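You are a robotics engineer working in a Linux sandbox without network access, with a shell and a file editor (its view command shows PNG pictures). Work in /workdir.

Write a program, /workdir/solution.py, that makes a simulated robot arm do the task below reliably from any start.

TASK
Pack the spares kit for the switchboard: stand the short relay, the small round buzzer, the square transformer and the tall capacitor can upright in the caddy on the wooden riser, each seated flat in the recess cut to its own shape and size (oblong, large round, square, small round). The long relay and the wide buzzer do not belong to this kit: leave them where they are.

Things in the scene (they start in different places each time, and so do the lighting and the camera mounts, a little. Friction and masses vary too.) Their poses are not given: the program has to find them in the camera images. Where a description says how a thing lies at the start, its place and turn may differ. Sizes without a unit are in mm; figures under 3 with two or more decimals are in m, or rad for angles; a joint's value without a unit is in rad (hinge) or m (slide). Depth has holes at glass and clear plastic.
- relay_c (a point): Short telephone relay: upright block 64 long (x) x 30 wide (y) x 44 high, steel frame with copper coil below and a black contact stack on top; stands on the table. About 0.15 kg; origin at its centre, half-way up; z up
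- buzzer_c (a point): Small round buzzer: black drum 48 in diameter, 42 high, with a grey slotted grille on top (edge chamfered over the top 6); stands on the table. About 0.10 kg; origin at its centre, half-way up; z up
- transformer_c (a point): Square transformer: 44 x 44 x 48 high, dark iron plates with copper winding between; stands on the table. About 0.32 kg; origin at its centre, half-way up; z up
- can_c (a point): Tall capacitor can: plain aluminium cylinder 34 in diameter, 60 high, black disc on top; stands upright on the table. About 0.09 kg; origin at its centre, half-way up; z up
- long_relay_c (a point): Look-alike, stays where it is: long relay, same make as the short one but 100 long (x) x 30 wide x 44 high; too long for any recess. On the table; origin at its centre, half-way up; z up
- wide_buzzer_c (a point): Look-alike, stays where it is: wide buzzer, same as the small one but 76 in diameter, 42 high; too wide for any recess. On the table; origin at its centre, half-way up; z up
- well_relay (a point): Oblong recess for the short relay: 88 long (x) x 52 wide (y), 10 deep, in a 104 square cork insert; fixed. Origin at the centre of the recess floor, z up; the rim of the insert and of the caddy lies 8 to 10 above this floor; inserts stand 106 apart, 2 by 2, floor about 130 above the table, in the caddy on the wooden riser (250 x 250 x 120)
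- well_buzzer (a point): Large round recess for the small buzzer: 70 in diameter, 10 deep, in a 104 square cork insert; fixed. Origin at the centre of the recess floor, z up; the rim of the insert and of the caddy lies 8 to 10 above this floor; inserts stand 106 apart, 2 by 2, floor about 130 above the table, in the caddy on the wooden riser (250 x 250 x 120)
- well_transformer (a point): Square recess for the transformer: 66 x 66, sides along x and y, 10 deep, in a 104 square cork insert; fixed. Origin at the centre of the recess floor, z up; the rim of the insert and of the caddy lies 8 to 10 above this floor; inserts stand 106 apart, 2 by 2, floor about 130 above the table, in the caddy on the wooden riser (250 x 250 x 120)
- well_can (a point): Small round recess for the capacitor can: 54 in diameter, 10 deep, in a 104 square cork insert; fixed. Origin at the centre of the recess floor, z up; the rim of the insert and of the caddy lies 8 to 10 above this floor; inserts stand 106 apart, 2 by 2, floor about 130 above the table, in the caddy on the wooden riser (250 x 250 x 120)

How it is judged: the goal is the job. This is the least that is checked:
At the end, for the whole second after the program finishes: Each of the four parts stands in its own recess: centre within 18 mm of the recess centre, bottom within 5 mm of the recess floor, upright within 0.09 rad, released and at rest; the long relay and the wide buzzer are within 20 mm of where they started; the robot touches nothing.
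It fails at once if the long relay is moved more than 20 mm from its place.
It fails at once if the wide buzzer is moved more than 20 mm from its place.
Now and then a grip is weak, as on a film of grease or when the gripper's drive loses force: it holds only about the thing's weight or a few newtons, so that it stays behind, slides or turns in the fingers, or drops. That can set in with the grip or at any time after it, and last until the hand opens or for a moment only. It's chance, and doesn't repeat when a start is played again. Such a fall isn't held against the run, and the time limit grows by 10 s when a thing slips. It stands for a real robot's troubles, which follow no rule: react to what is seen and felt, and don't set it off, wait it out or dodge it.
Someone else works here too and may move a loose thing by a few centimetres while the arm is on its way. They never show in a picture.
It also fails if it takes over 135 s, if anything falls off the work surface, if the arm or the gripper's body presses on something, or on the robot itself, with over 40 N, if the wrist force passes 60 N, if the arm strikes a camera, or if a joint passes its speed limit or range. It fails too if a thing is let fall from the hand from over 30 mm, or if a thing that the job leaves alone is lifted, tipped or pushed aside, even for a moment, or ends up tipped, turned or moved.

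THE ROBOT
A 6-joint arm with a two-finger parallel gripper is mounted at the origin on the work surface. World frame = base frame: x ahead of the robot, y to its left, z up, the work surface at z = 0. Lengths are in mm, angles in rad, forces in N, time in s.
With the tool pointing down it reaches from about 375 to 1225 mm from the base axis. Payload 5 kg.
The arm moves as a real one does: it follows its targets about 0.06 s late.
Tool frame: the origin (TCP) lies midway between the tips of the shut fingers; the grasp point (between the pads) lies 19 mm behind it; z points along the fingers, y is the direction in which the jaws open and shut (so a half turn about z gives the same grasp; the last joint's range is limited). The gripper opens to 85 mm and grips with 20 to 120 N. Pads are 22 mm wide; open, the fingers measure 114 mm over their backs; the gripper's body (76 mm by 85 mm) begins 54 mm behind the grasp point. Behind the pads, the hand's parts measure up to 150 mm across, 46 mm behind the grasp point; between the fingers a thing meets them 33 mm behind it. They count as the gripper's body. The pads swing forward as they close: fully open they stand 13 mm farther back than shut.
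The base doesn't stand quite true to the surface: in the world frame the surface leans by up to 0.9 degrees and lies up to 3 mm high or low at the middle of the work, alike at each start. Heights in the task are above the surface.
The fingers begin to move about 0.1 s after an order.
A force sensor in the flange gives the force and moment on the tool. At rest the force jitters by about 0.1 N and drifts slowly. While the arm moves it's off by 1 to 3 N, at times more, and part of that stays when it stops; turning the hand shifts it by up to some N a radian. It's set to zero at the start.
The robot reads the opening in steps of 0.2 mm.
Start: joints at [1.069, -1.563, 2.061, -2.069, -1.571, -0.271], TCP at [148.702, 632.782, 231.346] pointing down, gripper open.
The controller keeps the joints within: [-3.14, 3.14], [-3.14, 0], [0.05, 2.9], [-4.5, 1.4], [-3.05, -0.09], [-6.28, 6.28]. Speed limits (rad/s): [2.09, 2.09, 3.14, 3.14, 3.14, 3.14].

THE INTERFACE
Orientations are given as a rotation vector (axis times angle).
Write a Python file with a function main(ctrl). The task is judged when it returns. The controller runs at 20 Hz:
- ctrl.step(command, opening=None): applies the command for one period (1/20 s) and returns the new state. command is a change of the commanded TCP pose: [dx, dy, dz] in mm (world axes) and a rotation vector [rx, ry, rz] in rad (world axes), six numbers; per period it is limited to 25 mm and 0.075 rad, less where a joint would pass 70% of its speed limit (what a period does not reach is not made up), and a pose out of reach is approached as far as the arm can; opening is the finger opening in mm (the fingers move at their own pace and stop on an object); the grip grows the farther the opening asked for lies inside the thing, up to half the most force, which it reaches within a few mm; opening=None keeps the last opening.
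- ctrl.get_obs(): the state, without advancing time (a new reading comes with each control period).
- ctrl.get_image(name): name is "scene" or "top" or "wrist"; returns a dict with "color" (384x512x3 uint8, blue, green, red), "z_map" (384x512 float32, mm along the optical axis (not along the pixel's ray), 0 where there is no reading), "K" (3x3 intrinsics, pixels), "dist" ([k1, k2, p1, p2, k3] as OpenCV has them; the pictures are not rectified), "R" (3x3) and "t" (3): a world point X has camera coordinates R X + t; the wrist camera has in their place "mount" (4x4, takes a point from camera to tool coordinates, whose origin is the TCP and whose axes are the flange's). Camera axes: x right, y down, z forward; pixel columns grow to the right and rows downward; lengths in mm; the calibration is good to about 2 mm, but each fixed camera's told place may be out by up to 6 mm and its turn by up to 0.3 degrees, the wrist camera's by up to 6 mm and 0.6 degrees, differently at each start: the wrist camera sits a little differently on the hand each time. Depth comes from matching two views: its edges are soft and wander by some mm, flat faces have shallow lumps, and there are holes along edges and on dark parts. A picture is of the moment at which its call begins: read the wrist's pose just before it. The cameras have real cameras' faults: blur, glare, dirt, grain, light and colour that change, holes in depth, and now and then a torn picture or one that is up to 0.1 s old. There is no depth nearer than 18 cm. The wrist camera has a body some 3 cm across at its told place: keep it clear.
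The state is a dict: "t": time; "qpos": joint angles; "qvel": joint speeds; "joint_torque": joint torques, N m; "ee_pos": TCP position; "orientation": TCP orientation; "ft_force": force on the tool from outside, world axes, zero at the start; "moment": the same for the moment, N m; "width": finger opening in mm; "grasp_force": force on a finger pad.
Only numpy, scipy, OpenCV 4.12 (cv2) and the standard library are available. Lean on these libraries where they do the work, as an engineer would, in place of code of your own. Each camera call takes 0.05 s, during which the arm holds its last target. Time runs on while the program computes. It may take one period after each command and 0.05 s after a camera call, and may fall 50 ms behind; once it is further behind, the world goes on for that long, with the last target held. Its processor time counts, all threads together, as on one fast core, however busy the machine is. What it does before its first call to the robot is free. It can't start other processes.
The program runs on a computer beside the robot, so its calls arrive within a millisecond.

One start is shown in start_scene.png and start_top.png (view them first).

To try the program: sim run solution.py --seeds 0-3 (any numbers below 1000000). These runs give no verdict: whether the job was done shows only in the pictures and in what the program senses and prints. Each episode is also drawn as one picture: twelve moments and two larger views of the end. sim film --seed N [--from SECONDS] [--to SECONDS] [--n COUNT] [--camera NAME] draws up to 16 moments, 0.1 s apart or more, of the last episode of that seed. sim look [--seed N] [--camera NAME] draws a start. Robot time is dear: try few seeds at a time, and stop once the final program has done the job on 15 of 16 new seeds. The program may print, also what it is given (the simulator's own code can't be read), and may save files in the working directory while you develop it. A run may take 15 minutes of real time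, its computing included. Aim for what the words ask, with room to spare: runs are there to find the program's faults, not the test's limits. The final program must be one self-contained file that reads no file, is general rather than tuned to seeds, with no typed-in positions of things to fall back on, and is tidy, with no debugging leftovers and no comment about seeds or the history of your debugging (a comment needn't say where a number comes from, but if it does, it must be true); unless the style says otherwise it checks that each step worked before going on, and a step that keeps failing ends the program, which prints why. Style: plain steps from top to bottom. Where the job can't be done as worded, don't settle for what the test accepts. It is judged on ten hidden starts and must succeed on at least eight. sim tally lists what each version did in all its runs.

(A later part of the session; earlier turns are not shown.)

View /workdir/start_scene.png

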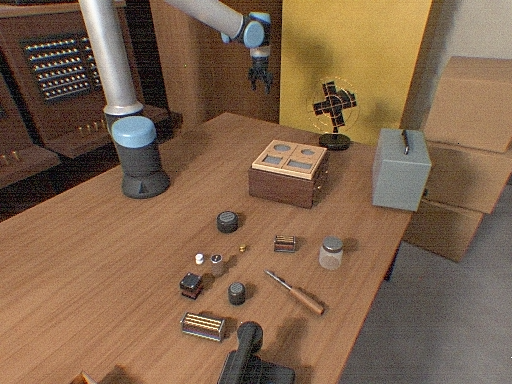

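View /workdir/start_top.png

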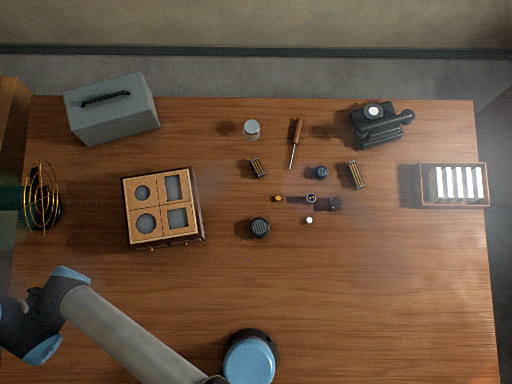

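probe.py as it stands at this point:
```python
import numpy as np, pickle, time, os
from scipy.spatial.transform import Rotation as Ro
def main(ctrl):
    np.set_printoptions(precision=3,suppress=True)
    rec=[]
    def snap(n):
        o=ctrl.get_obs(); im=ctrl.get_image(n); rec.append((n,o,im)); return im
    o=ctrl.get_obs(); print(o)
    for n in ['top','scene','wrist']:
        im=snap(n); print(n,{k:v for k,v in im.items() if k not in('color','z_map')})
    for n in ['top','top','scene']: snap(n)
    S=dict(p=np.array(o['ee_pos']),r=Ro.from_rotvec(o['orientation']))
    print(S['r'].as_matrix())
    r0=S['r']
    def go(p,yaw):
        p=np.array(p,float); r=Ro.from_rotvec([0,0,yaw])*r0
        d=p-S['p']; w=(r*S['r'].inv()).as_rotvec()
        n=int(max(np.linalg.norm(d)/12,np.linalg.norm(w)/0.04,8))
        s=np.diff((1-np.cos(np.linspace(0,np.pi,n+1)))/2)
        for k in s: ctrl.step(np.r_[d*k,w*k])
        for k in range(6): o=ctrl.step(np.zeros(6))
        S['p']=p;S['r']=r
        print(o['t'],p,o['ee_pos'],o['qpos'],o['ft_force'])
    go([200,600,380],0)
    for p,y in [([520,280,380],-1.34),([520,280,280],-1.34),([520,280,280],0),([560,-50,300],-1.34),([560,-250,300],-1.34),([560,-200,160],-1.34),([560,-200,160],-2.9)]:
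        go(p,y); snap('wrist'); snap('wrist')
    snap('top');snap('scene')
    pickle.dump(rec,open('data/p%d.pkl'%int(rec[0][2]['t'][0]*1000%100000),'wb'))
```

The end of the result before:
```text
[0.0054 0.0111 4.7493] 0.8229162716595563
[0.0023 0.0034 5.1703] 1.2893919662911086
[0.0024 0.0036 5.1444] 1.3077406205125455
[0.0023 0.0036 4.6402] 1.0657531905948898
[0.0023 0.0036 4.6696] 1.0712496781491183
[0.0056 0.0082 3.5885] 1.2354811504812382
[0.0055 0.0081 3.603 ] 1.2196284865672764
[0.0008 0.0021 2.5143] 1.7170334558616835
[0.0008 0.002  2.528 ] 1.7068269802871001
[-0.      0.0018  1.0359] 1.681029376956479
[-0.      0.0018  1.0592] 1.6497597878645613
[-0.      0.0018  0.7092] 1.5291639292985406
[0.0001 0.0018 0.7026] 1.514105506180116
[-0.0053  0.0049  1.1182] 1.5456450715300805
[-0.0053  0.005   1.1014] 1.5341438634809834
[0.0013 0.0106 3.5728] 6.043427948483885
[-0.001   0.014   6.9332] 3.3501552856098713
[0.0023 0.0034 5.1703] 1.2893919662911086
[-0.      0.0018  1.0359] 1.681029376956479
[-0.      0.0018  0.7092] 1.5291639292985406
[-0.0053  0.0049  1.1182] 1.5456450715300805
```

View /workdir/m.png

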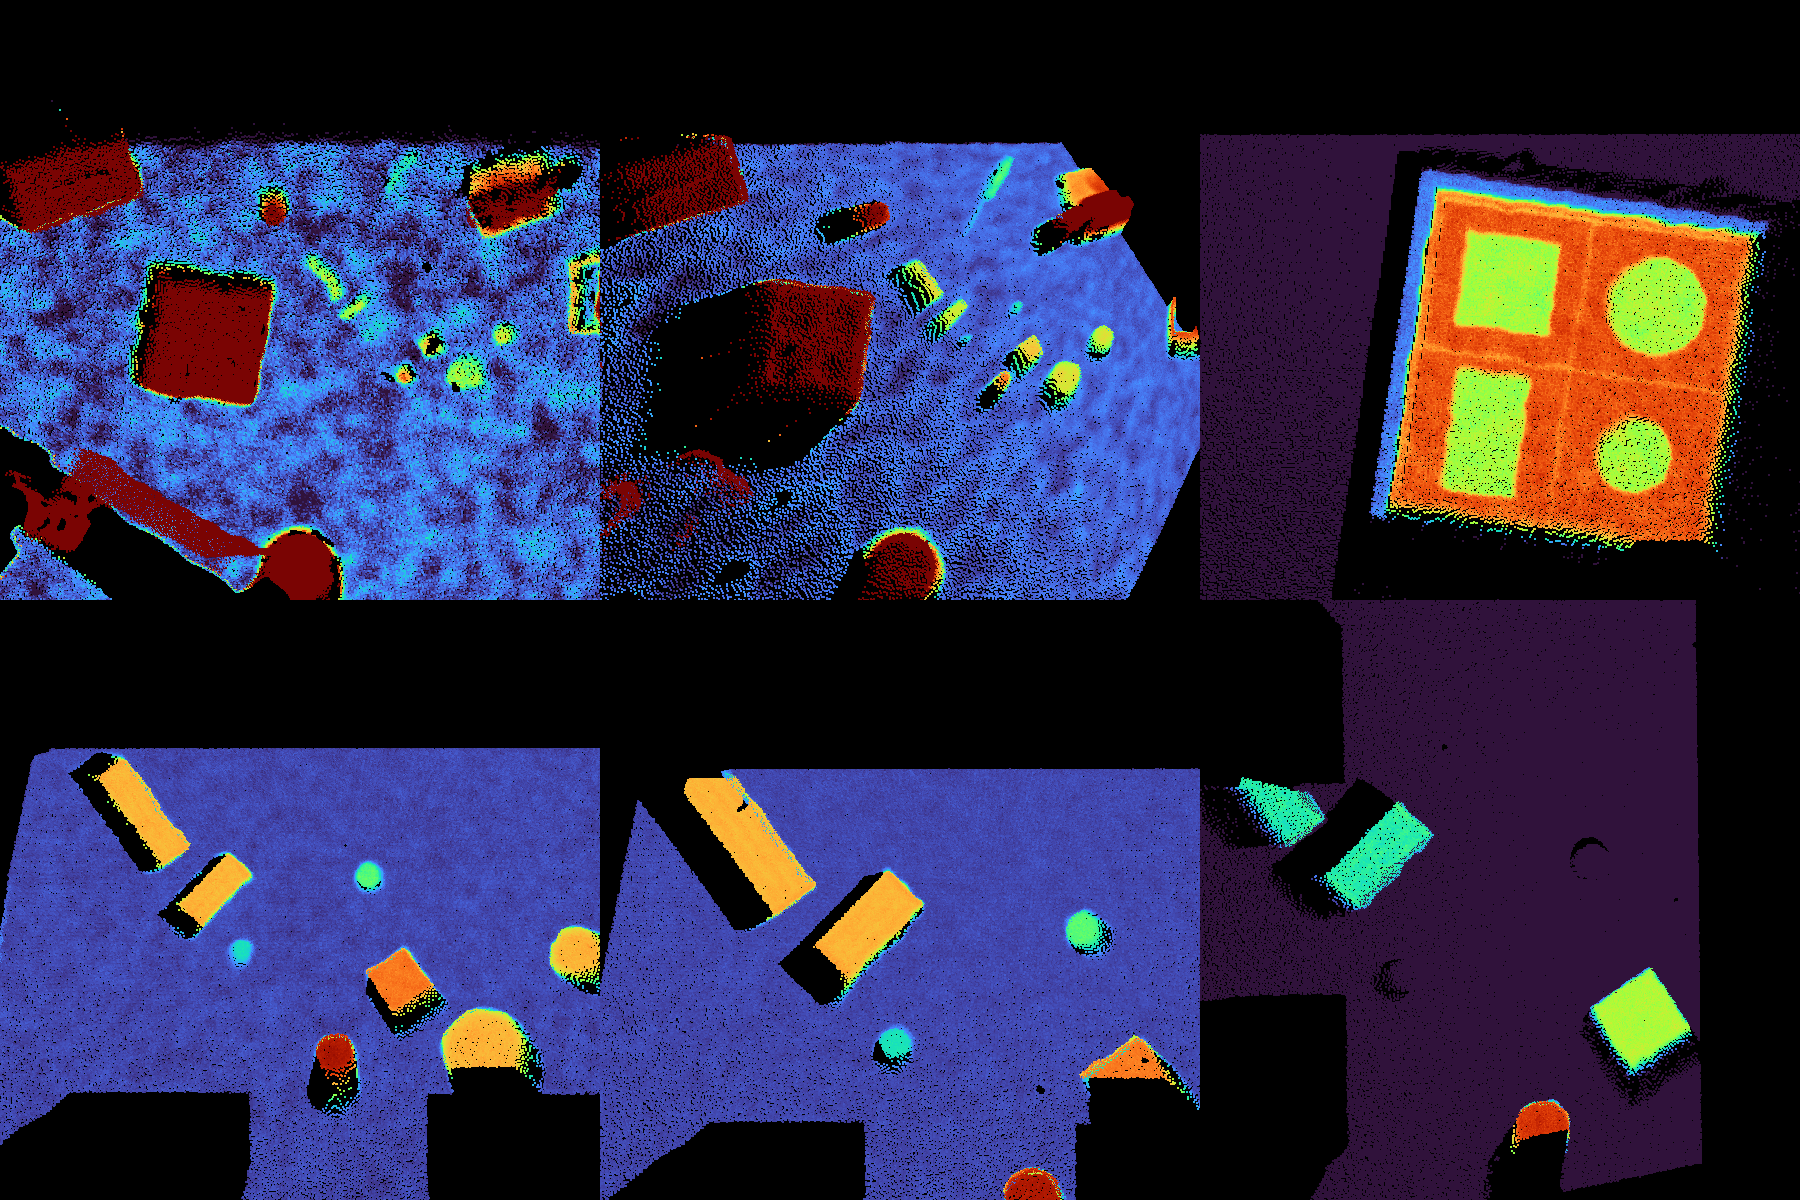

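```bash
cd /workdir; cat > probe.py <<'E'
import numpy as np, pickle, cv2
from scipy.spatial.transform import Rotation as Ro
def rot(yaw,tilt): return Ro.from_euler('ZYX',[yaw,tilt,np.pi])
def main(ctrl):
    np.set_printoptions(precision=3,suppress=True)
    rec=[]
    def snap(n):
        o=ctrl.get_obs(); im=ctrl.get_image(n); rec.append((n,o,im)); return im
    o=ctrl.get_obs()
    for n in ['scene','scene','scene','top','top','top']: im=snap(n)
    z=im['z_map'];v,u=np.mgrid[:384,:512]
    n=cv2.undistortPoints(np.stack([u,v],-1).reshape(-1,1,2).astype('f4'),im['K'],im['dist']).reshape(384,512,2)
    P=(np.dstack([n*z[...,None],z])[z>0]-im['t'])@im['R']
    c=np.median(P[(abs(P[:,2]-140)<20)&(P[:,0]>350)&(P[:,0]<780)&(abs(P[:,1])<550)],0);print(c)
    M=ctrl.get_image('wrist')['mount']
    S=np.r_[o['ee_pos'],1.34,0]
    def go(p,yaw,tilt=0):
        a=S.copy();b=np.r_[p,yaw,tilt]
        n=int(max(np.linalg.norm((b-a)[:3])/14,np.linalg.norm((b-a)[3:])/0.045,12))
        for s in (1-np.cos(np.linspace(0,np.pi,n+1)[1:]))/2:
            q=a+(b-a)*s; ctrl.step(np.r_[q[:3]-S[:3],(rot(*q[3:])*rot(*S[3:]).inv()).as_rotvec()]); S[:]=q
        e=[]
        for k in range(6): o=ctrl.step(np.zeros(6)); e.append(np.linalg.norm(o['ee_pos']-p))
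        print(o['t'],o['ee_pos'],o['qpos'],o['ft_force'],np.array(e))
    go(S[:3]+[0,0,100],1.34)
    for y,t in [(1.57,0),(1.57,-.55),(-1.57,-.55),(-1.57,0)]:
        go(c-rot(y,t).apply((M@[0,-50,420,1])[:3]),y,t); snap('wrist'); snap('wrist')
    for p in [[600,-100,330],[600,-300,330],[600,-250,150]]:
        go(p,0); snap('wrist'); snap('wrist')
    w=[ctrl.step(np.zeros(6),40)['width'] for i in range(16)];print(np.array(w)); snap('wrist')
    pickle.dump(rec,open('data/q%d.pkl'%int(rec[0][2]['t'][0]*1000%100000),'wb'))
E
sim run probe.py --seeds 1;sim run probe.py --seeds 5-6; ls -tr data
cat > v.py <<'E'
import pickle,cv2,numpy as np,glob
def dv(z):
    v=z[z>0]; lo,hi=np.percentile(v,[1,99]); d=cv2.applyColorMap(np.clip((z-lo)/(hi-lo)*255,0,255).astype('u1'),cv2.COLORMAP_TURBO); d[z==0]=0; return d
rows=[]
for f in glob.glob('data/q*'):
    w=[r[2] for r in pickle.load(open(f,'rb')) if r[0]=='wrist']
    rows.append(np.hstack([dv(w[2]['z_map']),w[10]['color'],dv(w[10]['z_map']),dv(w[14]['z_map'])]))
cv2.imwrite('m.png',np.vstack(rows))
E
python3 v.py
```

View /workdir/m.png

```text
seed 1: ran (15.7 s, 0.05 s of it while the program computed)
  peaks (forces smoothed over 0.04 s; joint_speed as a share of its limit): {'wrist_N': 4.28, 'joint_speed': 0.7}
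  printed:
    [456.241 270.534 139.655]
    1.25 [148.69  632.78  331.347] [ 1.069 -1.633  1.939 -1.876 -1.571 -0.271] [0.289 0.009 0.143] [0.601 0.657 0.343 0.14  0.057 0.013]
    3.3 [474.833 271.644 411.95 ] [ 0.196 -1.849  1.969 -1.691 -1.571 -1.374] [0.789 1.171 0.157] [0.056 0.199 0.133 0.077 0.036 0.015]
    4.3 [474.672 134.553 373.742] [-0.399 -1.969  2.137 -1.514 -1.088 -2.025] [ 0.934 -0.259 -2.727] [5.446 4.884 5.101 5.326 5.477 5.565]
    8.15 [437.485 417.348 373.747] [ 0.665 -1.534  1.762 -1.455 -1.98   2.306] [-7.818  9.982 -2.296] [5.614 5.648 5.622 5.627 5.627 5.627]
    9.15 [437.607 274.776 413.35 ] [ 0.205 -1.913  2.011 -1.675 -1.55   1.775] [-7.724  8.57   0.056] [5.758 5.192 5.255 5.399 5.512 5.565]
    11.25 [599.935 -94.545 331.366] [-0.443 -1.699  1.992 -1.844 -1.579 -0.443] [-6.992  0.647  0.047] [5.618 5.462 5.508 5.571 5.601 5.624]
    12.35 [ 599.936 -294.571  331.353] [-0.714 -1.593  1.896 -1.857 -1.584 -0.714] [-6.993  0.38   0.164] [5.589 5.129 5.271 5.434 5.559 5.595]
    13.4 [ 599.939 -244.513  151.329] [-0.653 -1.477  2.132 -2.208 -1.583 -0.653] [-7.021  0.317  0.428] [5.998 5.948 5.747 5.652 5.645 5.646]
    [85.32 85.32 79.92 73.26 66.24 59.04 51.66 43.92 40.14 39.96 39.96 39.96
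     39.96 39.96 39.96 39.96]
seed 1 drawn, picture: /workdir/pics/film_2_1.png
1 run
seed 5: ran (15.6 s)
  peaks (forces smoothed over 0.04 s; joint_speed as a share of its limit): {'wrist_N': 4.28, 'joint_speed': 0.7}
  printed:
    [448.157 266.088 128.929]
    1.25 [148.695 632.765 331.34 ] [ 1.069 -1.633  1.939 -1.876 -1.571 -0.271] [ 0.026 -0.488  0.178] [0.597 0.678 0.355 0.131 0.043 0.025]
    3.25 [466.775 267.173 401.24 ] [ 0.19  -1.864  1.998 -1.706 -1.571 -1.38 ] [-0.588 -0.345 -0.201] [0.065 0.197 0.156 0.08  0.042 0.035]
    4.25 [466.589 131.331 363.319] [-0.411 -1.982  2.161 -1.521 -1.096 -2.037] [-0.512 -4.169  0.629] [6.739 6.184 6.372 6.604 6.75  6.831]
    8.1 [429.371 414.145 363.333] [ 0.667 -1.545  1.791 -1.476 -1.976  2.307] [ 3.086 -2.601  0.254] [6.893 6.944 6.914 6.905 6.916 6.903]
    9.1 [429.502 271.578 402.939] [ 0.199 -1.929  2.04  -1.689 -1.545  1.769] [ 2.865 -6.487 -0.047] [7.048 6.478 6.543 6.684 6.777 6.847]
    11.2 [599.927 -93.303 331.663] [-0.44  -1.697  1.989 -1.838 -1.58  -0.44 ] [ 4.483 -1.344 -0.204] [6.899 6.734 6.791 6.84  6.872 6.901]
    12.3 [ 599.92  -293.343  331.657] [-0.711 -1.592  1.894 -1.851 -1.587 -0.711] [ 4.226 -1.341 -0.383] [6.873 6.397 6.566 6.735 6.816 6.86 ]
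    13.35 [ 599.919 -243.273  151.629] [-0.651 -1.476  2.13  -2.202 -1.585 -0.651] [ 4.536 -1.745 -0.186] [7.275 7.218 7.027 6.939 6.934 6.921]
    [85.32 85.32 79.92 73.26 66.24 59.04 51.66 43.92 40.14 39.96 39.96 39.96
     39.96 39.96 39.96 39.96]
seed 6: ran (15.5 s)
  peaks (forces smoothed over 0.04 s; joint_speed as a share of its limit): {'wrist_N': 4.29, 'joint_speed': 0.7}
  printed:
    [470.695 348.987 145.612]
    1.25 [148.71  632.781 331.373] [ 1.069 -1.633  1.938 -1.876 -1.571 -0.271] [-0.418 -0.117  0.159] [0.604 0.655 0.358 0.131 0.039 0.023]
    3.15 [489.294 350.089 417.904] [ 0.328 -1.751  1.885 -1.705 -1.571 -1.242] [-1.263  0.635  0.234] [0.082 0.221 0.134 0.072 0.037 0.022]
    4.15 [489.168 209.023 378.706] [-0.241 -1.935  2.128 -1.621 -1.044 -1.85 ] [-1.034  0.983  2.713] [1.399 0.828 1.006 1.248 1.37  1.46 ]
    8.0 [451.986 491.82  378.726] [ 0.734 -1.415  1.618 -1.389 -1.966  2.382] [ -2.839 -10.15    3.024] [1.505 1.565 1.533 1.517 1.527 1.529]
    9.0 [452.09  349.256 418.309] [ 0.345 -1.808  1.929 -1.694 -1.565  1.916] [-2.979 -9.345  0.083] [1.753 1.259 1.245 1.328 1.429 1.469]
    11.1 [599.768 -97.866 330.49 ] [-0.451 -1.705  2.002 -1.863 -1.573 -0.449] [ 2.725 -5.374  0.059] [2.193 1.998 2.074 2.156 2.173 2.202]
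    12.2 [ 599.765 -297.892  330.471] [-0.722 -1.597  1.904 -1.874 -1.574 -0.72 ] [ 2.632 -5.432 -0.069] [2.198 1.733 1.888 2.037 2.145 2.173]
    13.25 [ 599.778 -247.834  150.476] [-0.662 -1.479  2.14  -2.227 -1.574 -0.659] [ 2.722 -5.745 -0.25 ] [2.729 2.692 2.413 2.271 2.231 2.229]
    [85.32 85.32 79.92 73.26 66.24 59.04 51.66 43.92 40.14 39.96 39.96 39.96
     39.96 39.96 39.96 39.96]
seed 5 drawn, picture: /workdir/pics/film_4_5.png
seed 6 drawn, picture: /workdir/pics/film_4_6.png
2 run
p19736.pkl
q43099.pkl
q44272.pkl
q36140.pkl
```

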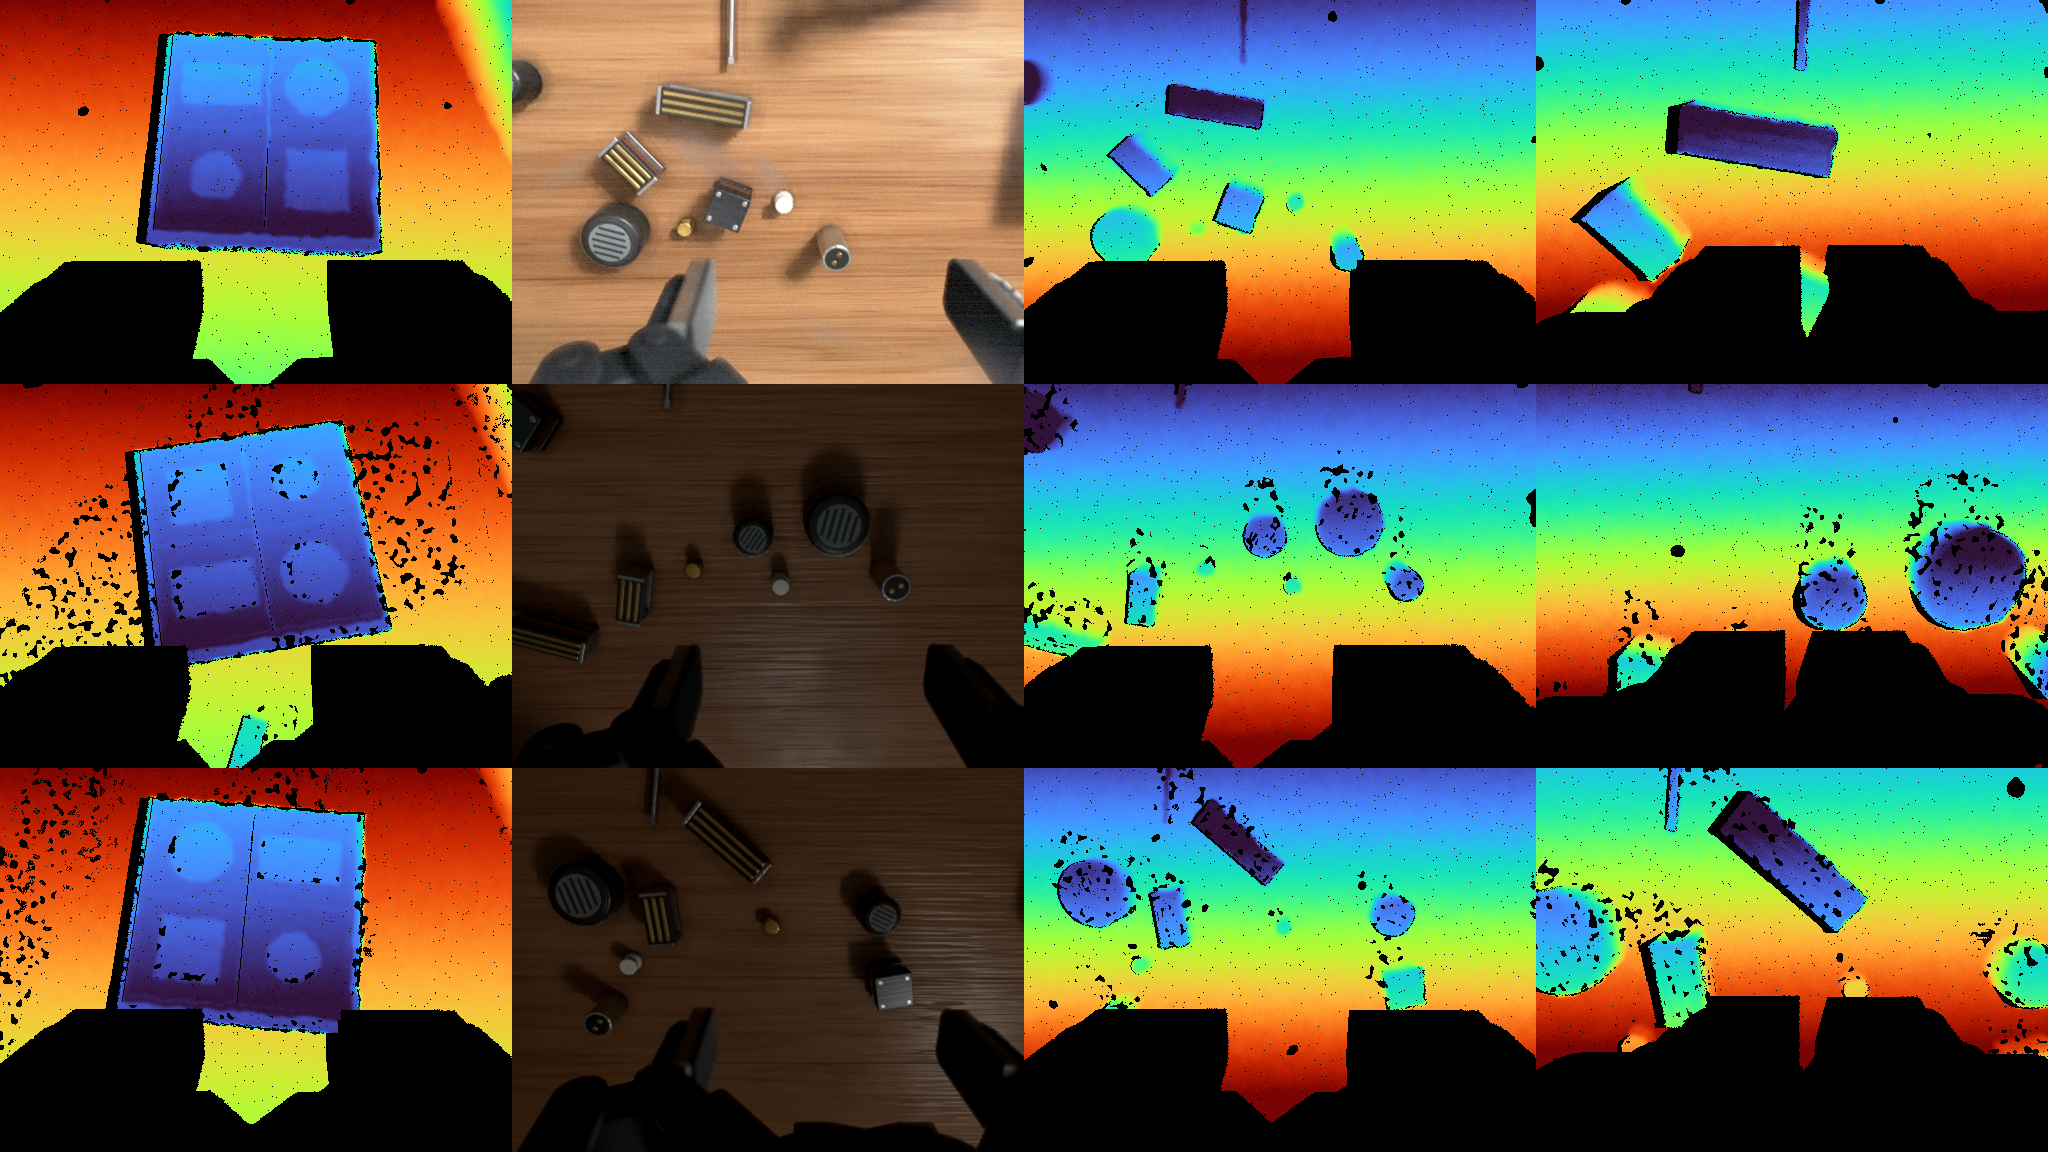

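```bash
cd /workdir; cat > a_percep.py <<'E'
"""Pack the switchboard spares kit: four parts, each upright in its own recess.

Lengths are in mm, angles in rad, forces in N. A "height" is measured from the table.
"""
from collections import namedtuple

import cv2
import numpy as np
from scipy.optimize import least_squares, linear_sum_assignment
from scipy.spatial.transform import Rotation

Shape = namedtuple("Shape", "length width height round")
Blob = namedtuple("Blob", "xy length width angle height fill")

PARTS = {
    "relay": Shape(64, 30, 44, False),
    "buzzer": Shape(48, 48, 42, True),
    "transformer": Shape(44, 44, 48, False),
    "can": Shape(34, 34, 60, True),
}
LOOK_ALIKES = {
    "long relay": Shape(100, 30, 44, False),
    "wide buzzer": Shape(76, 76, 42, True),
}
RECESSES = {
    "relay": Shape(88, 52, 10, False),
    "buzzer": Shape(70, 70, 10, True),
    "transformer": Shape(66, 66, 10, False),
    "can": Shape(54, 54, 10, True),
}
RECESS_PITCH = 106
RISER_SIDE = 250
RIM_HEIGHT = 140
REACH = (375, 1000)

MAP_ORIGIN = np.array([150, -750])      # height maps are indexed [x, y], one cell a mm
MAP_SIZE = (900, 1500)


class Failure(Exception):
    """A step that keeps failing; it ends the program."""


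# ---------------------------------------------------------------- geometry

def wrap(angle, period=2 * np.pi):
    return (angle + period / 2) % period - period / 2


def turn(angle):
    c, s = np.cos(angle), np.sin(angle)
    return np.array([[c, -s], [s, c]])


def disc(radius):
    return cv2.getStructuringElement(cv2.MORPH_ELLIPSE, (2 * radius + 1,) * 2)


def frame(rotvec, position):
    matrix = np.eye(4)
    matrix[:3, :3] = Rotation.from_rotvec(rotvec).as_matrix()
    matrix[:3, 3] = position
    return matrix


def transform(matrix, points):
    return points @ matrix[:3, :3].T + matrix[:3, 3]


def plane_z(plane, xy):
    return xy @ plane[:2] + plane[2]


def fit_plane(points, plane, bands):
    """Refit z = a x + b y + c to the points in ever narrower bands about it."""
    for band in bands:
        near = points[abs(points[:, 2] - plane_z(plane, points[:, :2])) < band]
        if len(near) > 100:
            plane = np.linalg.lstsq(np.c_[near[:, :2], np.ones(len(near))], near[:, 2], rcond=None)[0]
    return plane


# ---------------------------------------------------------------- depth pictures

def camera_points(images, steepest=np.inf):
    """Camera-frame points from the median of several pictures, without smeared edges."""
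    stack = np.sort([image["z_map"] for image in images], axis=0)
    readings = (stack > 0).sum(axis=0)
    z = np.take_along_axis(stack, (len(stack) - 1 - readings // 2)[None], axis=0)[0]
    valid = (z > 0).astype(np.float32)
    smooth = cv2.blur(z, (3, 3)) / np.maximum(cv2.blur(valid, (3, 3)), 1e-3)
    slope = np.hypot(*np.gradient(smooth)) * images[0]["K"][0, 0] / np.maximum(z, 1)
    rows, cols = np.nonzero((z > 0) & (slope < steepest))
    if len(rows) == 0:
        return np.zeros((0, 3))
    pixels = np.float32(np.c_[cols, rows])[:, None]
    rays = cv2.undistortPoints(pixels, images[0]["K"], images[0]["dist"])[:, 0]
    return np.c_[rays, np.ones(len(rays))] * z[rows, cols][:, None]


def height_map(points, table, spread=3):
    """Heights seen from straight above; NaN where there is no reading."""
    cells = np.rint(points[:, :2] - MAP_ORIGIN).astype(int)
    inside = ((cells >= 0) & (cells < MAP_SIZE)).all(axis=1)
    index = np.ravel_multi_index(cells[inside].T, MAP_SIZE)
    heights = (points[:, 2] - plane_z(table, points[:, :2]))[inside]
    total, count = (
        cv2.boxFilter(np.float32(np.bincount(index, weights, np.prod(MAP_SIZE))).reshape(MAP_SIZE),
                      -1, (spread, spread), normalize=False)
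        for weights in (heights, None))
    return np.where(count > 0.5, total / np.maximum(count, 0.5), np.float32(np.nan))


def patched(mask, heights):
    """The mask, with the holes of the depth picture inside it closed."""
    closed = cv2.morphologyEx(np.uint8(mask), cv2.MORPH_CLOSE, disc(8))
    return mask | ((closed > 0) & np.isnan(heights))


def find_blobs(mask, heights, neck=5):
    """Box, height and box filling of each patch of the mask; thin necks are cut."""
    mask = cv2.morphologyEx(np.uint8(mask), cv2.MORPH_OPEN, disc(neck))
    blobs = []
    for contour in cv2.findContours(mask, cv2.RETR_EXTERNAL, cv2.CHAIN_APPROX_NONE)[0]:
        outline = cv2.convexHull(np.float32(contour[:, 0, ::-1] + MAP_ORIGIN))
        centre, (length, width), degrees = cv2.minAreaRect(outline)
        if length < width:
            length, width, degrees = width, length, degrees + 90
        col, row, cols, rows = cv2.boundingRect(contour)
        own = cv2.drawContours(np.zeros((rows, cols), np.uint8), [contour], 0, 1, -1, offset=(-col, -row))
        values = heights[row:row + rows, col:col + cols][own > 0]
        if width > 0 and np.isfinite(values).any():
            blobs.append(Blob(np.array(centre), length + 1, width + 1, np.radians(degrees),
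                              float(np.nanmedian(values)), cv2.contourArea(outline) / (length * width)))
    return blobs


def outline_misfit(blob, shape):
    """How far a blob's outline is from a shape's: under 1 is a match."""
    fill = np.pi / 4 if shape.round else 0.95
    return max(abs(blob.length - shape.length) / 8, abs(blob.width - shape.width) / 7,
               abs(blob.fill - fill) / 0.11)


def find_standing(heights, shape, base=0.0):
    """Every top face of this shape that lies at the shape's height above the base."""
    top = base + shape.height
    mask = patched((heights > top - 9) & (heights < top + 7), heights)
    return [blob for blob in find_blobs(mask, heights)
            if outline_misfit(blob, shape) < 1 and abs(blob.height - top) < 3.5]


def find_recesses(points, near):
    """The four recess openings by name, with world z as their height; None if unclear."""
    points = points[np.linalg.norm(points[:, :2] - near[:2], axis=1) < 0.75 * RISER_SIDE]
    top = points[abs(points[:, 2] - near[2]) < 25][::5]
    if len(top) < 500:
        return None
    rim = fit_plane(top, np.array([0, 0, np.percentile(top[:, 2], 70)]), (4, 3, 2))
    heights = height_map(points, rim)
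    blobs = find_blobs(patched(abs(heights + 10) < 5, heights), heights, neck=8)
    if len(blobs) < len(RECESSES):
        return None
    misfit = np.array([[outline_misfit(blob, shape) for blob in blobs] for shape in RECESSES.values()])
    rows, chosen = linear_sum_assignment(misfit)
    if misfit[rows, chosen].max() > 1.3:
        return None
    return {name: blobs[i]._replace(height=plane_z(rim, blobs[i].xy)) for name, i in zip(RECESSES, chosen)}


def fixed_camera_map(ctrl, camera):
    """A coarse height map from a fixed camera, and the table plane as it sees it."""
    images = [ctrl.get_image(camera) for _ in range(3)]
    points = (camera_points(images) - images[0]["t"]) @ images[0]["R"]
    nearby = points[np.linalg.norm(points[:, :2], axis=1) < REACH[1]]
    table = fit_plane(nearby[::7], np.zeros(3), (30, 20, 12, 10))
    return height_map(points, table, spread=7), table


def find_riser(heights):
    blobs = find_blobs(patched(abs(heights - RIM_HEIGHT) < 35, heights), heights, neck=12)
    errors = [max(abs(b.length - RISER_SIDE), abs(b.width - RISER_SIDE)) + abs(b.height - RIM_HEIGHT)
              for b in blobs]
    return blobs[np.argmin(errors)] if blobs and min(errors) < 60 else None


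def find_small_things(heights):
    """Where a coarse map shows something of about a part's size within reach."""
    return [blob.xy for blob in find_blobs(patched(heights > 20, heights), heights, neck=6)
            if blob.length < 220 and blob.width < 130 and blob.height < 68
            and REACH[0] < np.linalg.norm(blob.xy) < REACH[1]]


def fit_mount(views, mount):
    """Correct the wrist camera's mount so that all views agree on the recesses and the table.

    A view is (tool frame, recess centres, table points), the points in camera coordinates.
    Returns the mount (depth scale included), the table plane, the centres and their scatter.
    """
    def corrected(x):
        return mount @ frame(x[:3], x[3:6]) @ np.diag([1 + x[6]] * 3 + [1])

    def centres(x):
        return np.array([transform(tool @ corrected(x), seen) for tool, seen, _ in views])

    def residuals(x):
        found = centres(x)
        flat = np.vstack([transform(tool @ corrected(x), seen) for tool, _, seen in views])
        return np.r_[(found - found.mean(axis=0)).ravel() / 0.7,
                     (flat[:, 2] - plane_z(x[7:], flat[:, :2])) / 3,
                     x[:7] / [0.007, 0.007, 0.007, 4, 4, 4, 0.01]]

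    x = least_squares(residuals, np.zeros(10), x_scale="jac", loss="soft_l1").x
    found = centres(x)
    return corrected(x), x[7:], found.mean(axis=0), np.linalg.norm(found.std(axis=0), axis=1).max()
E
cat > t.py <<'E'
import pickle,glob,time
from a_percep import *
np.set_printoptions(precision=4,suppress=True,linewidth=150)
def fb(b): return f"({b.xy[0]:.1f},{b.xy[1]:.1f}) {b.length:.1f}x{b.width:.1f} a{np.degrees(b.angle):.0f} h{b.height:.1f} f{b.fill:.2f}"
out=[]
for f in sorted(glob.glob('data/q*')):
    rec=pickle.load(open(f,'rb'));print('==',f)
    class C:
        it=iter(rec)
        def get_image(s,n): return next(s.it)[2]
    c=C()
    for cam in('scene','top'):
        H,t=fixed_camera_map(c,cam);r=find_riser(H);print(cam,r and fb(r),np.array(find_small_things(H)).round().tolist())
    near=np.r_[r.xy,140]
    w=[x for x in rec if x[0]=='wrist'];M=w[0][2]['mount'];views=[]
    for i in range(0,8,2):
        t0=time.time()
        T=frame(w[i][1]['orientation'],w[i][1]['ee_pos']);P=camera_points([w[i][2],w[i+1][2]],3);Wd=transform(T@M,P)
        R=find_recesses(Wd,near);print([fb(b) for b in R.values()],round(time.time()-t0,2))
        tb=fit_plane(Wd[::50],np.zeros(3),(20,8,4));fl=P[abs(Wd[:,2]-plane_z(tb,Wd[:,:2]))<4][::300]
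        views.append((T,transform(np.linalg.inv(T@M),np.array([np.r_[b.xy,b.height] for b in R.values()])),fl))
    M2,tb,cen,sc=fit_mount(views,M);D=np.linalg.inv(M)@M2;s=np.linalg.det(D)**(1/3)
    print('dt',M2[:3,3]-M[:3,3],'rot',np.degrees(Rotation.from_matrix(D[:3,:3]/s).as_rotvec()),'s',s,'table',tb,plane_z(tb,np.array([600,0])),'scatter',sc)
    from scipy.spatial.distance import pdist
    print(pdist(cen),cen[:,2]-plane_z(tb,cen[:,:2]))
    row=[]
    for i in (8,10,12):
        T=frame(w[i][1]['orientation'],w[i][1]['ee_pos']);P=camera_points([w[i][2],w[i+1][2]],3);Wd=transform(T@M2,P)
        t2=fit_plane(Wd[::50],tb,(6,3));print('local',t2,plane_z(t2-tb,T[:2,3]))
        H=height_map(Wd,t2);t0=time.time()
        for n,s in {**PARTS,**LOOK_ALIKES}.items():
            for b in find_standing(H,s):print('   ',n,fb(b))
        H=H[250:650,200:800];d=cv2.applyColorMap(np.clip(np.nan_to_num(H+5)/70*255,0,255).astype('u1'),cv2.COLORMAP_TURBO);d[np.isnan(H)]=0;row.append(d)
    print(time.time()-t0)
    out.append(np.hstack(row))
cv2.imwrite('m.png',np.vstack(out))
E
python3 t.py
```

View /workdir/m.png

```text
== data/q36140.pkl
scene (426.1,266.7) 263.3x258.1 a83 h137.1 f0.94 [[740.0, -303.0], [640.0, -211.0], [582.0, -48.0], [559.0, -395.0], [553.0, -126.0], [501.0, 502.0], [539.0, -623.0], [463.0, -414.0], [430.0, -51.0], [160.0, 464.0]]
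top (429.6,260.0) 255.5x253.5 a85 h135.4 f0.96 [[849.0, -167.0], [650.0, 734.0], [654.0, -226.0], [590.0, -54.0], [564.0, -397.0], [569.0, -140.0], [472.0, -424.0], [442.0, -57.0], [276.0, 568.0]]
['(489.5,311.9) 88.4x52.4 a176 h140.2 f0.95', '(384.0,320.5) 69.0x68.0 a180 h140.0 f0.80', '(374.6,214.1) 68.8x67.7 a174 h139.2 f0.94', '(481.5,205.5) 52.0x50.0 a180 h139.4 f0.80'] 0.08
['(488.6,313.3) 90.0x51.8 a175 h142.6 f0.94', '(382.0,321.5) 68.2x66.8 a45 h142.8 f0.80', '(374.7,214.8) 67.7x66.5 a85 h142.0 f0.96', '(480.3,206.8) 52.6x51.9 a135 h141.8 f0.81'] 0.08
['(484.8,300.0) 89.5x52.0 a177 h143.7 f0.93', '(378.0,309.0) 69.0x69.0 a90 h143.5 f0.80', '(370.5,202.5) 67.8x65.3 a176 h142.8 f0.93', '(477.3,193.7) 51.9x51.2 a45 h143.0 f0.80'] 0.09
['(485.5,301.2) 90.3x52.3 a176 h140.1 f0.94', '(378.5,309.5) 68.0x68.0 a-0 h140.0 f0.81', '(369.9,203.6) 67.8x66.8 a177 h139.4 f0.96', '(477.0,195.5) 53.0x52.0 a-0 h139.5 f0.81'] 0.07
dt [-6.0317 -2.2847  1.3302] rot [-0.0004  0.0786 -0.3047] s 0.9881925884268516 table [0.0006 0.0073 2.4901] 2.8579875162301045 scatter 0.9029583464661021
[105.5599 148.9478 105.2677 105.4224 149.3632 105.6256] [138.5719 138.4857 138.5237 138.6102]
local [0.0005 0.0061 0.9897] -1.483252413047948
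    relay (563.1,-137.8) 63.9x30.1 a3 h42.1 f0.93
    can (436.8,-58.3) 31.4x27.2 a84 h60.1 f0.81
    long relay (646.8,-221.3) 100.8x31.6 a49 h41.9 f0.94
    wide buzzer (592.0,-52.0) 75.0x71.0 a90 h41.7 f0.80
local [-0.0004  0.0056  0.815 ] -1.768485863110769
    relay (562.2,-137.5) 64.1x29.2 a3 h42.3 f0.95
    buzzer (566.5,-397.0) 44.0x43.0 a180 h41.6 f0.80
    transformer (473.5,-418.4) 45.5x43.9 a11 h47.4 f0.90
    long relay (646.8,-221.1) 101.2x32.3 a49 h42.1 f0.96
    wide buzzer (591.0,-53.8) 74.3x71.4 a77 h41.8 f0.80
local [ 0.0001  0.0063 -0.7752] -3.333778476686978
    long relay (646.3,-220.1) 102.1x32.9 a49 h42.1 f0.97
0.10693097114562988
== data/q43099.pkl
scene (453.1,269.9) 263.9x245.2 a99 h136.2 f0.94 [[863.0, -192.0], [736.0, -299.0], [718.0, -318.0], [692.0, 2.0], [581.0, -350.0], [565.0, -251.0], [536.0, -618.0], [504.0, -412.0], [482.0, -93.0], [401.0, 34.0], [426.0, 19.0]]
top (451.5,272.2) 256.7x250.4 a96 h134.9 f0.94 [[780.0, 88.0], [694.0, 3.0], [566.0, -243.0], [581.0, -336.0], [514.0, -413.0], [491.0, -95.0], [433.0, 19.0]]
['(408.3,196.9) 88.6x53.0 a9 h143.4 f0.96', '(511.3,213.8) 68.2x67.5 a135 h143.4 f0.79', '(389.5,301.9) 67.3x67.3 a98 h144.0 f0.95', '(495.0,319.0) 53.0x51.0 a180 h144.0 f0.82'] 0.08
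['(407.4,197.0) 89.0x53.6 a9 h141.7 f0.94', '(511.6,215.1) 69.3x66.7 a151 h141.9 f0.79', '(388.7,302.2) 67.6x66.9 a10 h142.3 f0.95', '(493.0,319.5) 53.0x50.0 a-0 h142.4 f0.79'] 0.08
['(415.3,200.9) 88.0x51.8 a9 h142.2 f0.95', '(521.3,218.3) 68.9x66.8 a135 h142.7 f0.80', '(398.0,305.5) 68.1x66.9 a10 h143.3 f0.96', '(503.5,323.0) 53.0x52.0 a90 h143.9 f0.79'] 0.08
['(416.5,200.6) 88.5x54.9 a11 h142.9 f0.93', '(520.5,217.5) 70.3x68.9 a135 h143.7 f0.79', '(398.4,305.6) 67.8x67.8 a99 h144.0 f0.95', '(503.0,324.5) 53.0x52.0 a180 h144.8 f0.79'] 0.08
dt [0.3356 3.3692 3.6834] rot [0.1548 0.1313 0.1601] s 0.9901807735267547 table [0.0009 0.0077 2.6911] 3.2309294724777065 scatter 0.9339275499742958
[104.6644 105.4723 148.7619 149.1407 105.7451 105.4164] [138.6566 138.7945 138.6932 138.8323]
local [0.0005 0.0061 1.4751] -1.336548593801016
    relay (494.6,-106.0) 63.8x28.3 a169 h41.9 f0.92
    transformer (695.8,-11.8) 47.0x46.3 a135 h47.5 f0.94
    long relay (436.4,7.1) 101.3x27.3 a73 h42.1 f0.92
local [-0.0004  0.006   1.4807] -1.543638573337339
    relay (493.0,-105.5) 65.1x29.7 a168 h42.0 f0.92
    buzzer (571.0,-256.5) 46.0x45.0 a90 h41.5 f0.79
    can (516.5,-419.5) 30.0x30.0 a90 h59.7 f0.80
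    wide buzzer (585.3,-353.1) 74.2x71.8 a103 h41.9 f0.79
local [ 0.0002  0.006  -0.1172] -2.839703087172438
    buzzer (570.0,-254.0) 46.3x42.0 a135 h42.0 f0.80
    wide buzzer (584.2,-350.5) 71.8x70.7 a7 h42.0 f0.81
0.10138535499572754
== data/q44272.pkl
scene (471.6,364.7) 256.1x254.4 a88 h136.6 f0.95 [[832.0, -237.0], [809.0, 108.0], [651.0, 25.0], [620.0, -192.0], [553.0, -100.0], [533.0, -616.0], [498.0, -213.0], [459.0, -71.0], [437.0, -341.0], [290.0, 338.0]]
top (472.6,357.0) 256.9x245.1 a176 h134.6 f0.96 [[814.0, -237.0], [838.0, 19.0], [788.0, -236.0], [652.0, 13.0], [627.0, -205.0], [554.0, -111.0], [508.0, -222.0], [451.0, -361.0], [467.0, -79.0], [226.0, 731.0]]
['(427.8,414.3) 88.9x53.0 a179 h149.0 f0.95', '(533.5,410.5) 68.5x67.6 a117 h148.7 f0.81', '(529.5,304.0) 68.0x67.0 a180 h148.2 f0.94', '(424.0,308.5) 52.0x51.0 a90 h148.5 f0.81'] 0.09
['(426.8,412.2) 90.2x50.9 a177 h147.8 f0.95', '(532.5,408.0) 70.0x67.0 a180 h147.6 f0.79', '(529.3,301.0) 66.7x66.6 a178 h147.1 f0.95', '(423.0,307.5) 53.0x50.0 a180 h147.3 f0.81'] 0.1
['(424.4,416.0) 90.2x52.3 a179 h149.0 f0.95', '(531.0,411.5) 68.2x66.8 a45 h149.3 f0.80', '(526.7,305.6) 68.3x65.3 a178 h148.1 f0.94', '(420.8,310.3) 52.6x51.9 a135 h147.8 f0.80'] 0.1
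['(424.5,413.2) 89.2x52.7 a175 h149.1 f0.95', '(530.9,409.7) 67.7x66.3 a132 h149.6 f0.81', '(527.0,303.0) 67.0x67.0 a90 h148.4 f0.96', '(420.1,307.9) 54.2x52.1 a38 h148.0 f0.79'] 0.1
dt [-2.0265 -2.6839  6.3565] rot [0.1869 0.17   0.1792] s 0.9941348340959166 table [0.0011 0.0085 1.8108] 2.461150334984625 scatter 0.825675740094663
[105.5103 149.6777 104.8484 105.9868 148.7209 105.6591] [139.0439 139.0006 139.0458 139.0887]
local [0.0005 0.0064 0.9612] -0.999220735959041
    relay (560.5,-111.5) 65.2x32.7 a40 h42.2 f0.96
    buzzer (654.0,12.9) 47.9x44.5 a79 h41.6 f0.81
    transformer (507.8,-223.6) 46.2x41.2 a162 h47.8 f0.91
    long relay (626.2,-201.0) 101.7x30.0 a80 h42.0 f0.96
    wide buzzer (465.9,-77.6) 74.9x69.2 a107 h41.9 f0.79
local [-0.0002  0.0061  0.8227] -1.0629105250448443
    relay (558.0,-109.8) 67.2x27.8 a43 h42.2 f0.94
    transformer (506.7,-222.5) 46.3x45.1 a70 h47.8 f0.92
    can (450.0,-351.5) 32.0x31.0 a90 h60.2 f0.80
    long relay (625.6,-201.6) 103.3x30.6 a80 h42.2 f0.95
local [-0.0002  0.0064  0.0955] -1.9960745684989023
    relay (559.9,-107.0) 60.7x26.6 a41 h42.2 f0.90
    transformer (505.3,-222.6) 46.4x43.2 a67 h47.9 f0.94
    long relay (623.7,-200.5) 102.4x32.1 a80 h42.3 f0.96
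0.1402873992919922
```

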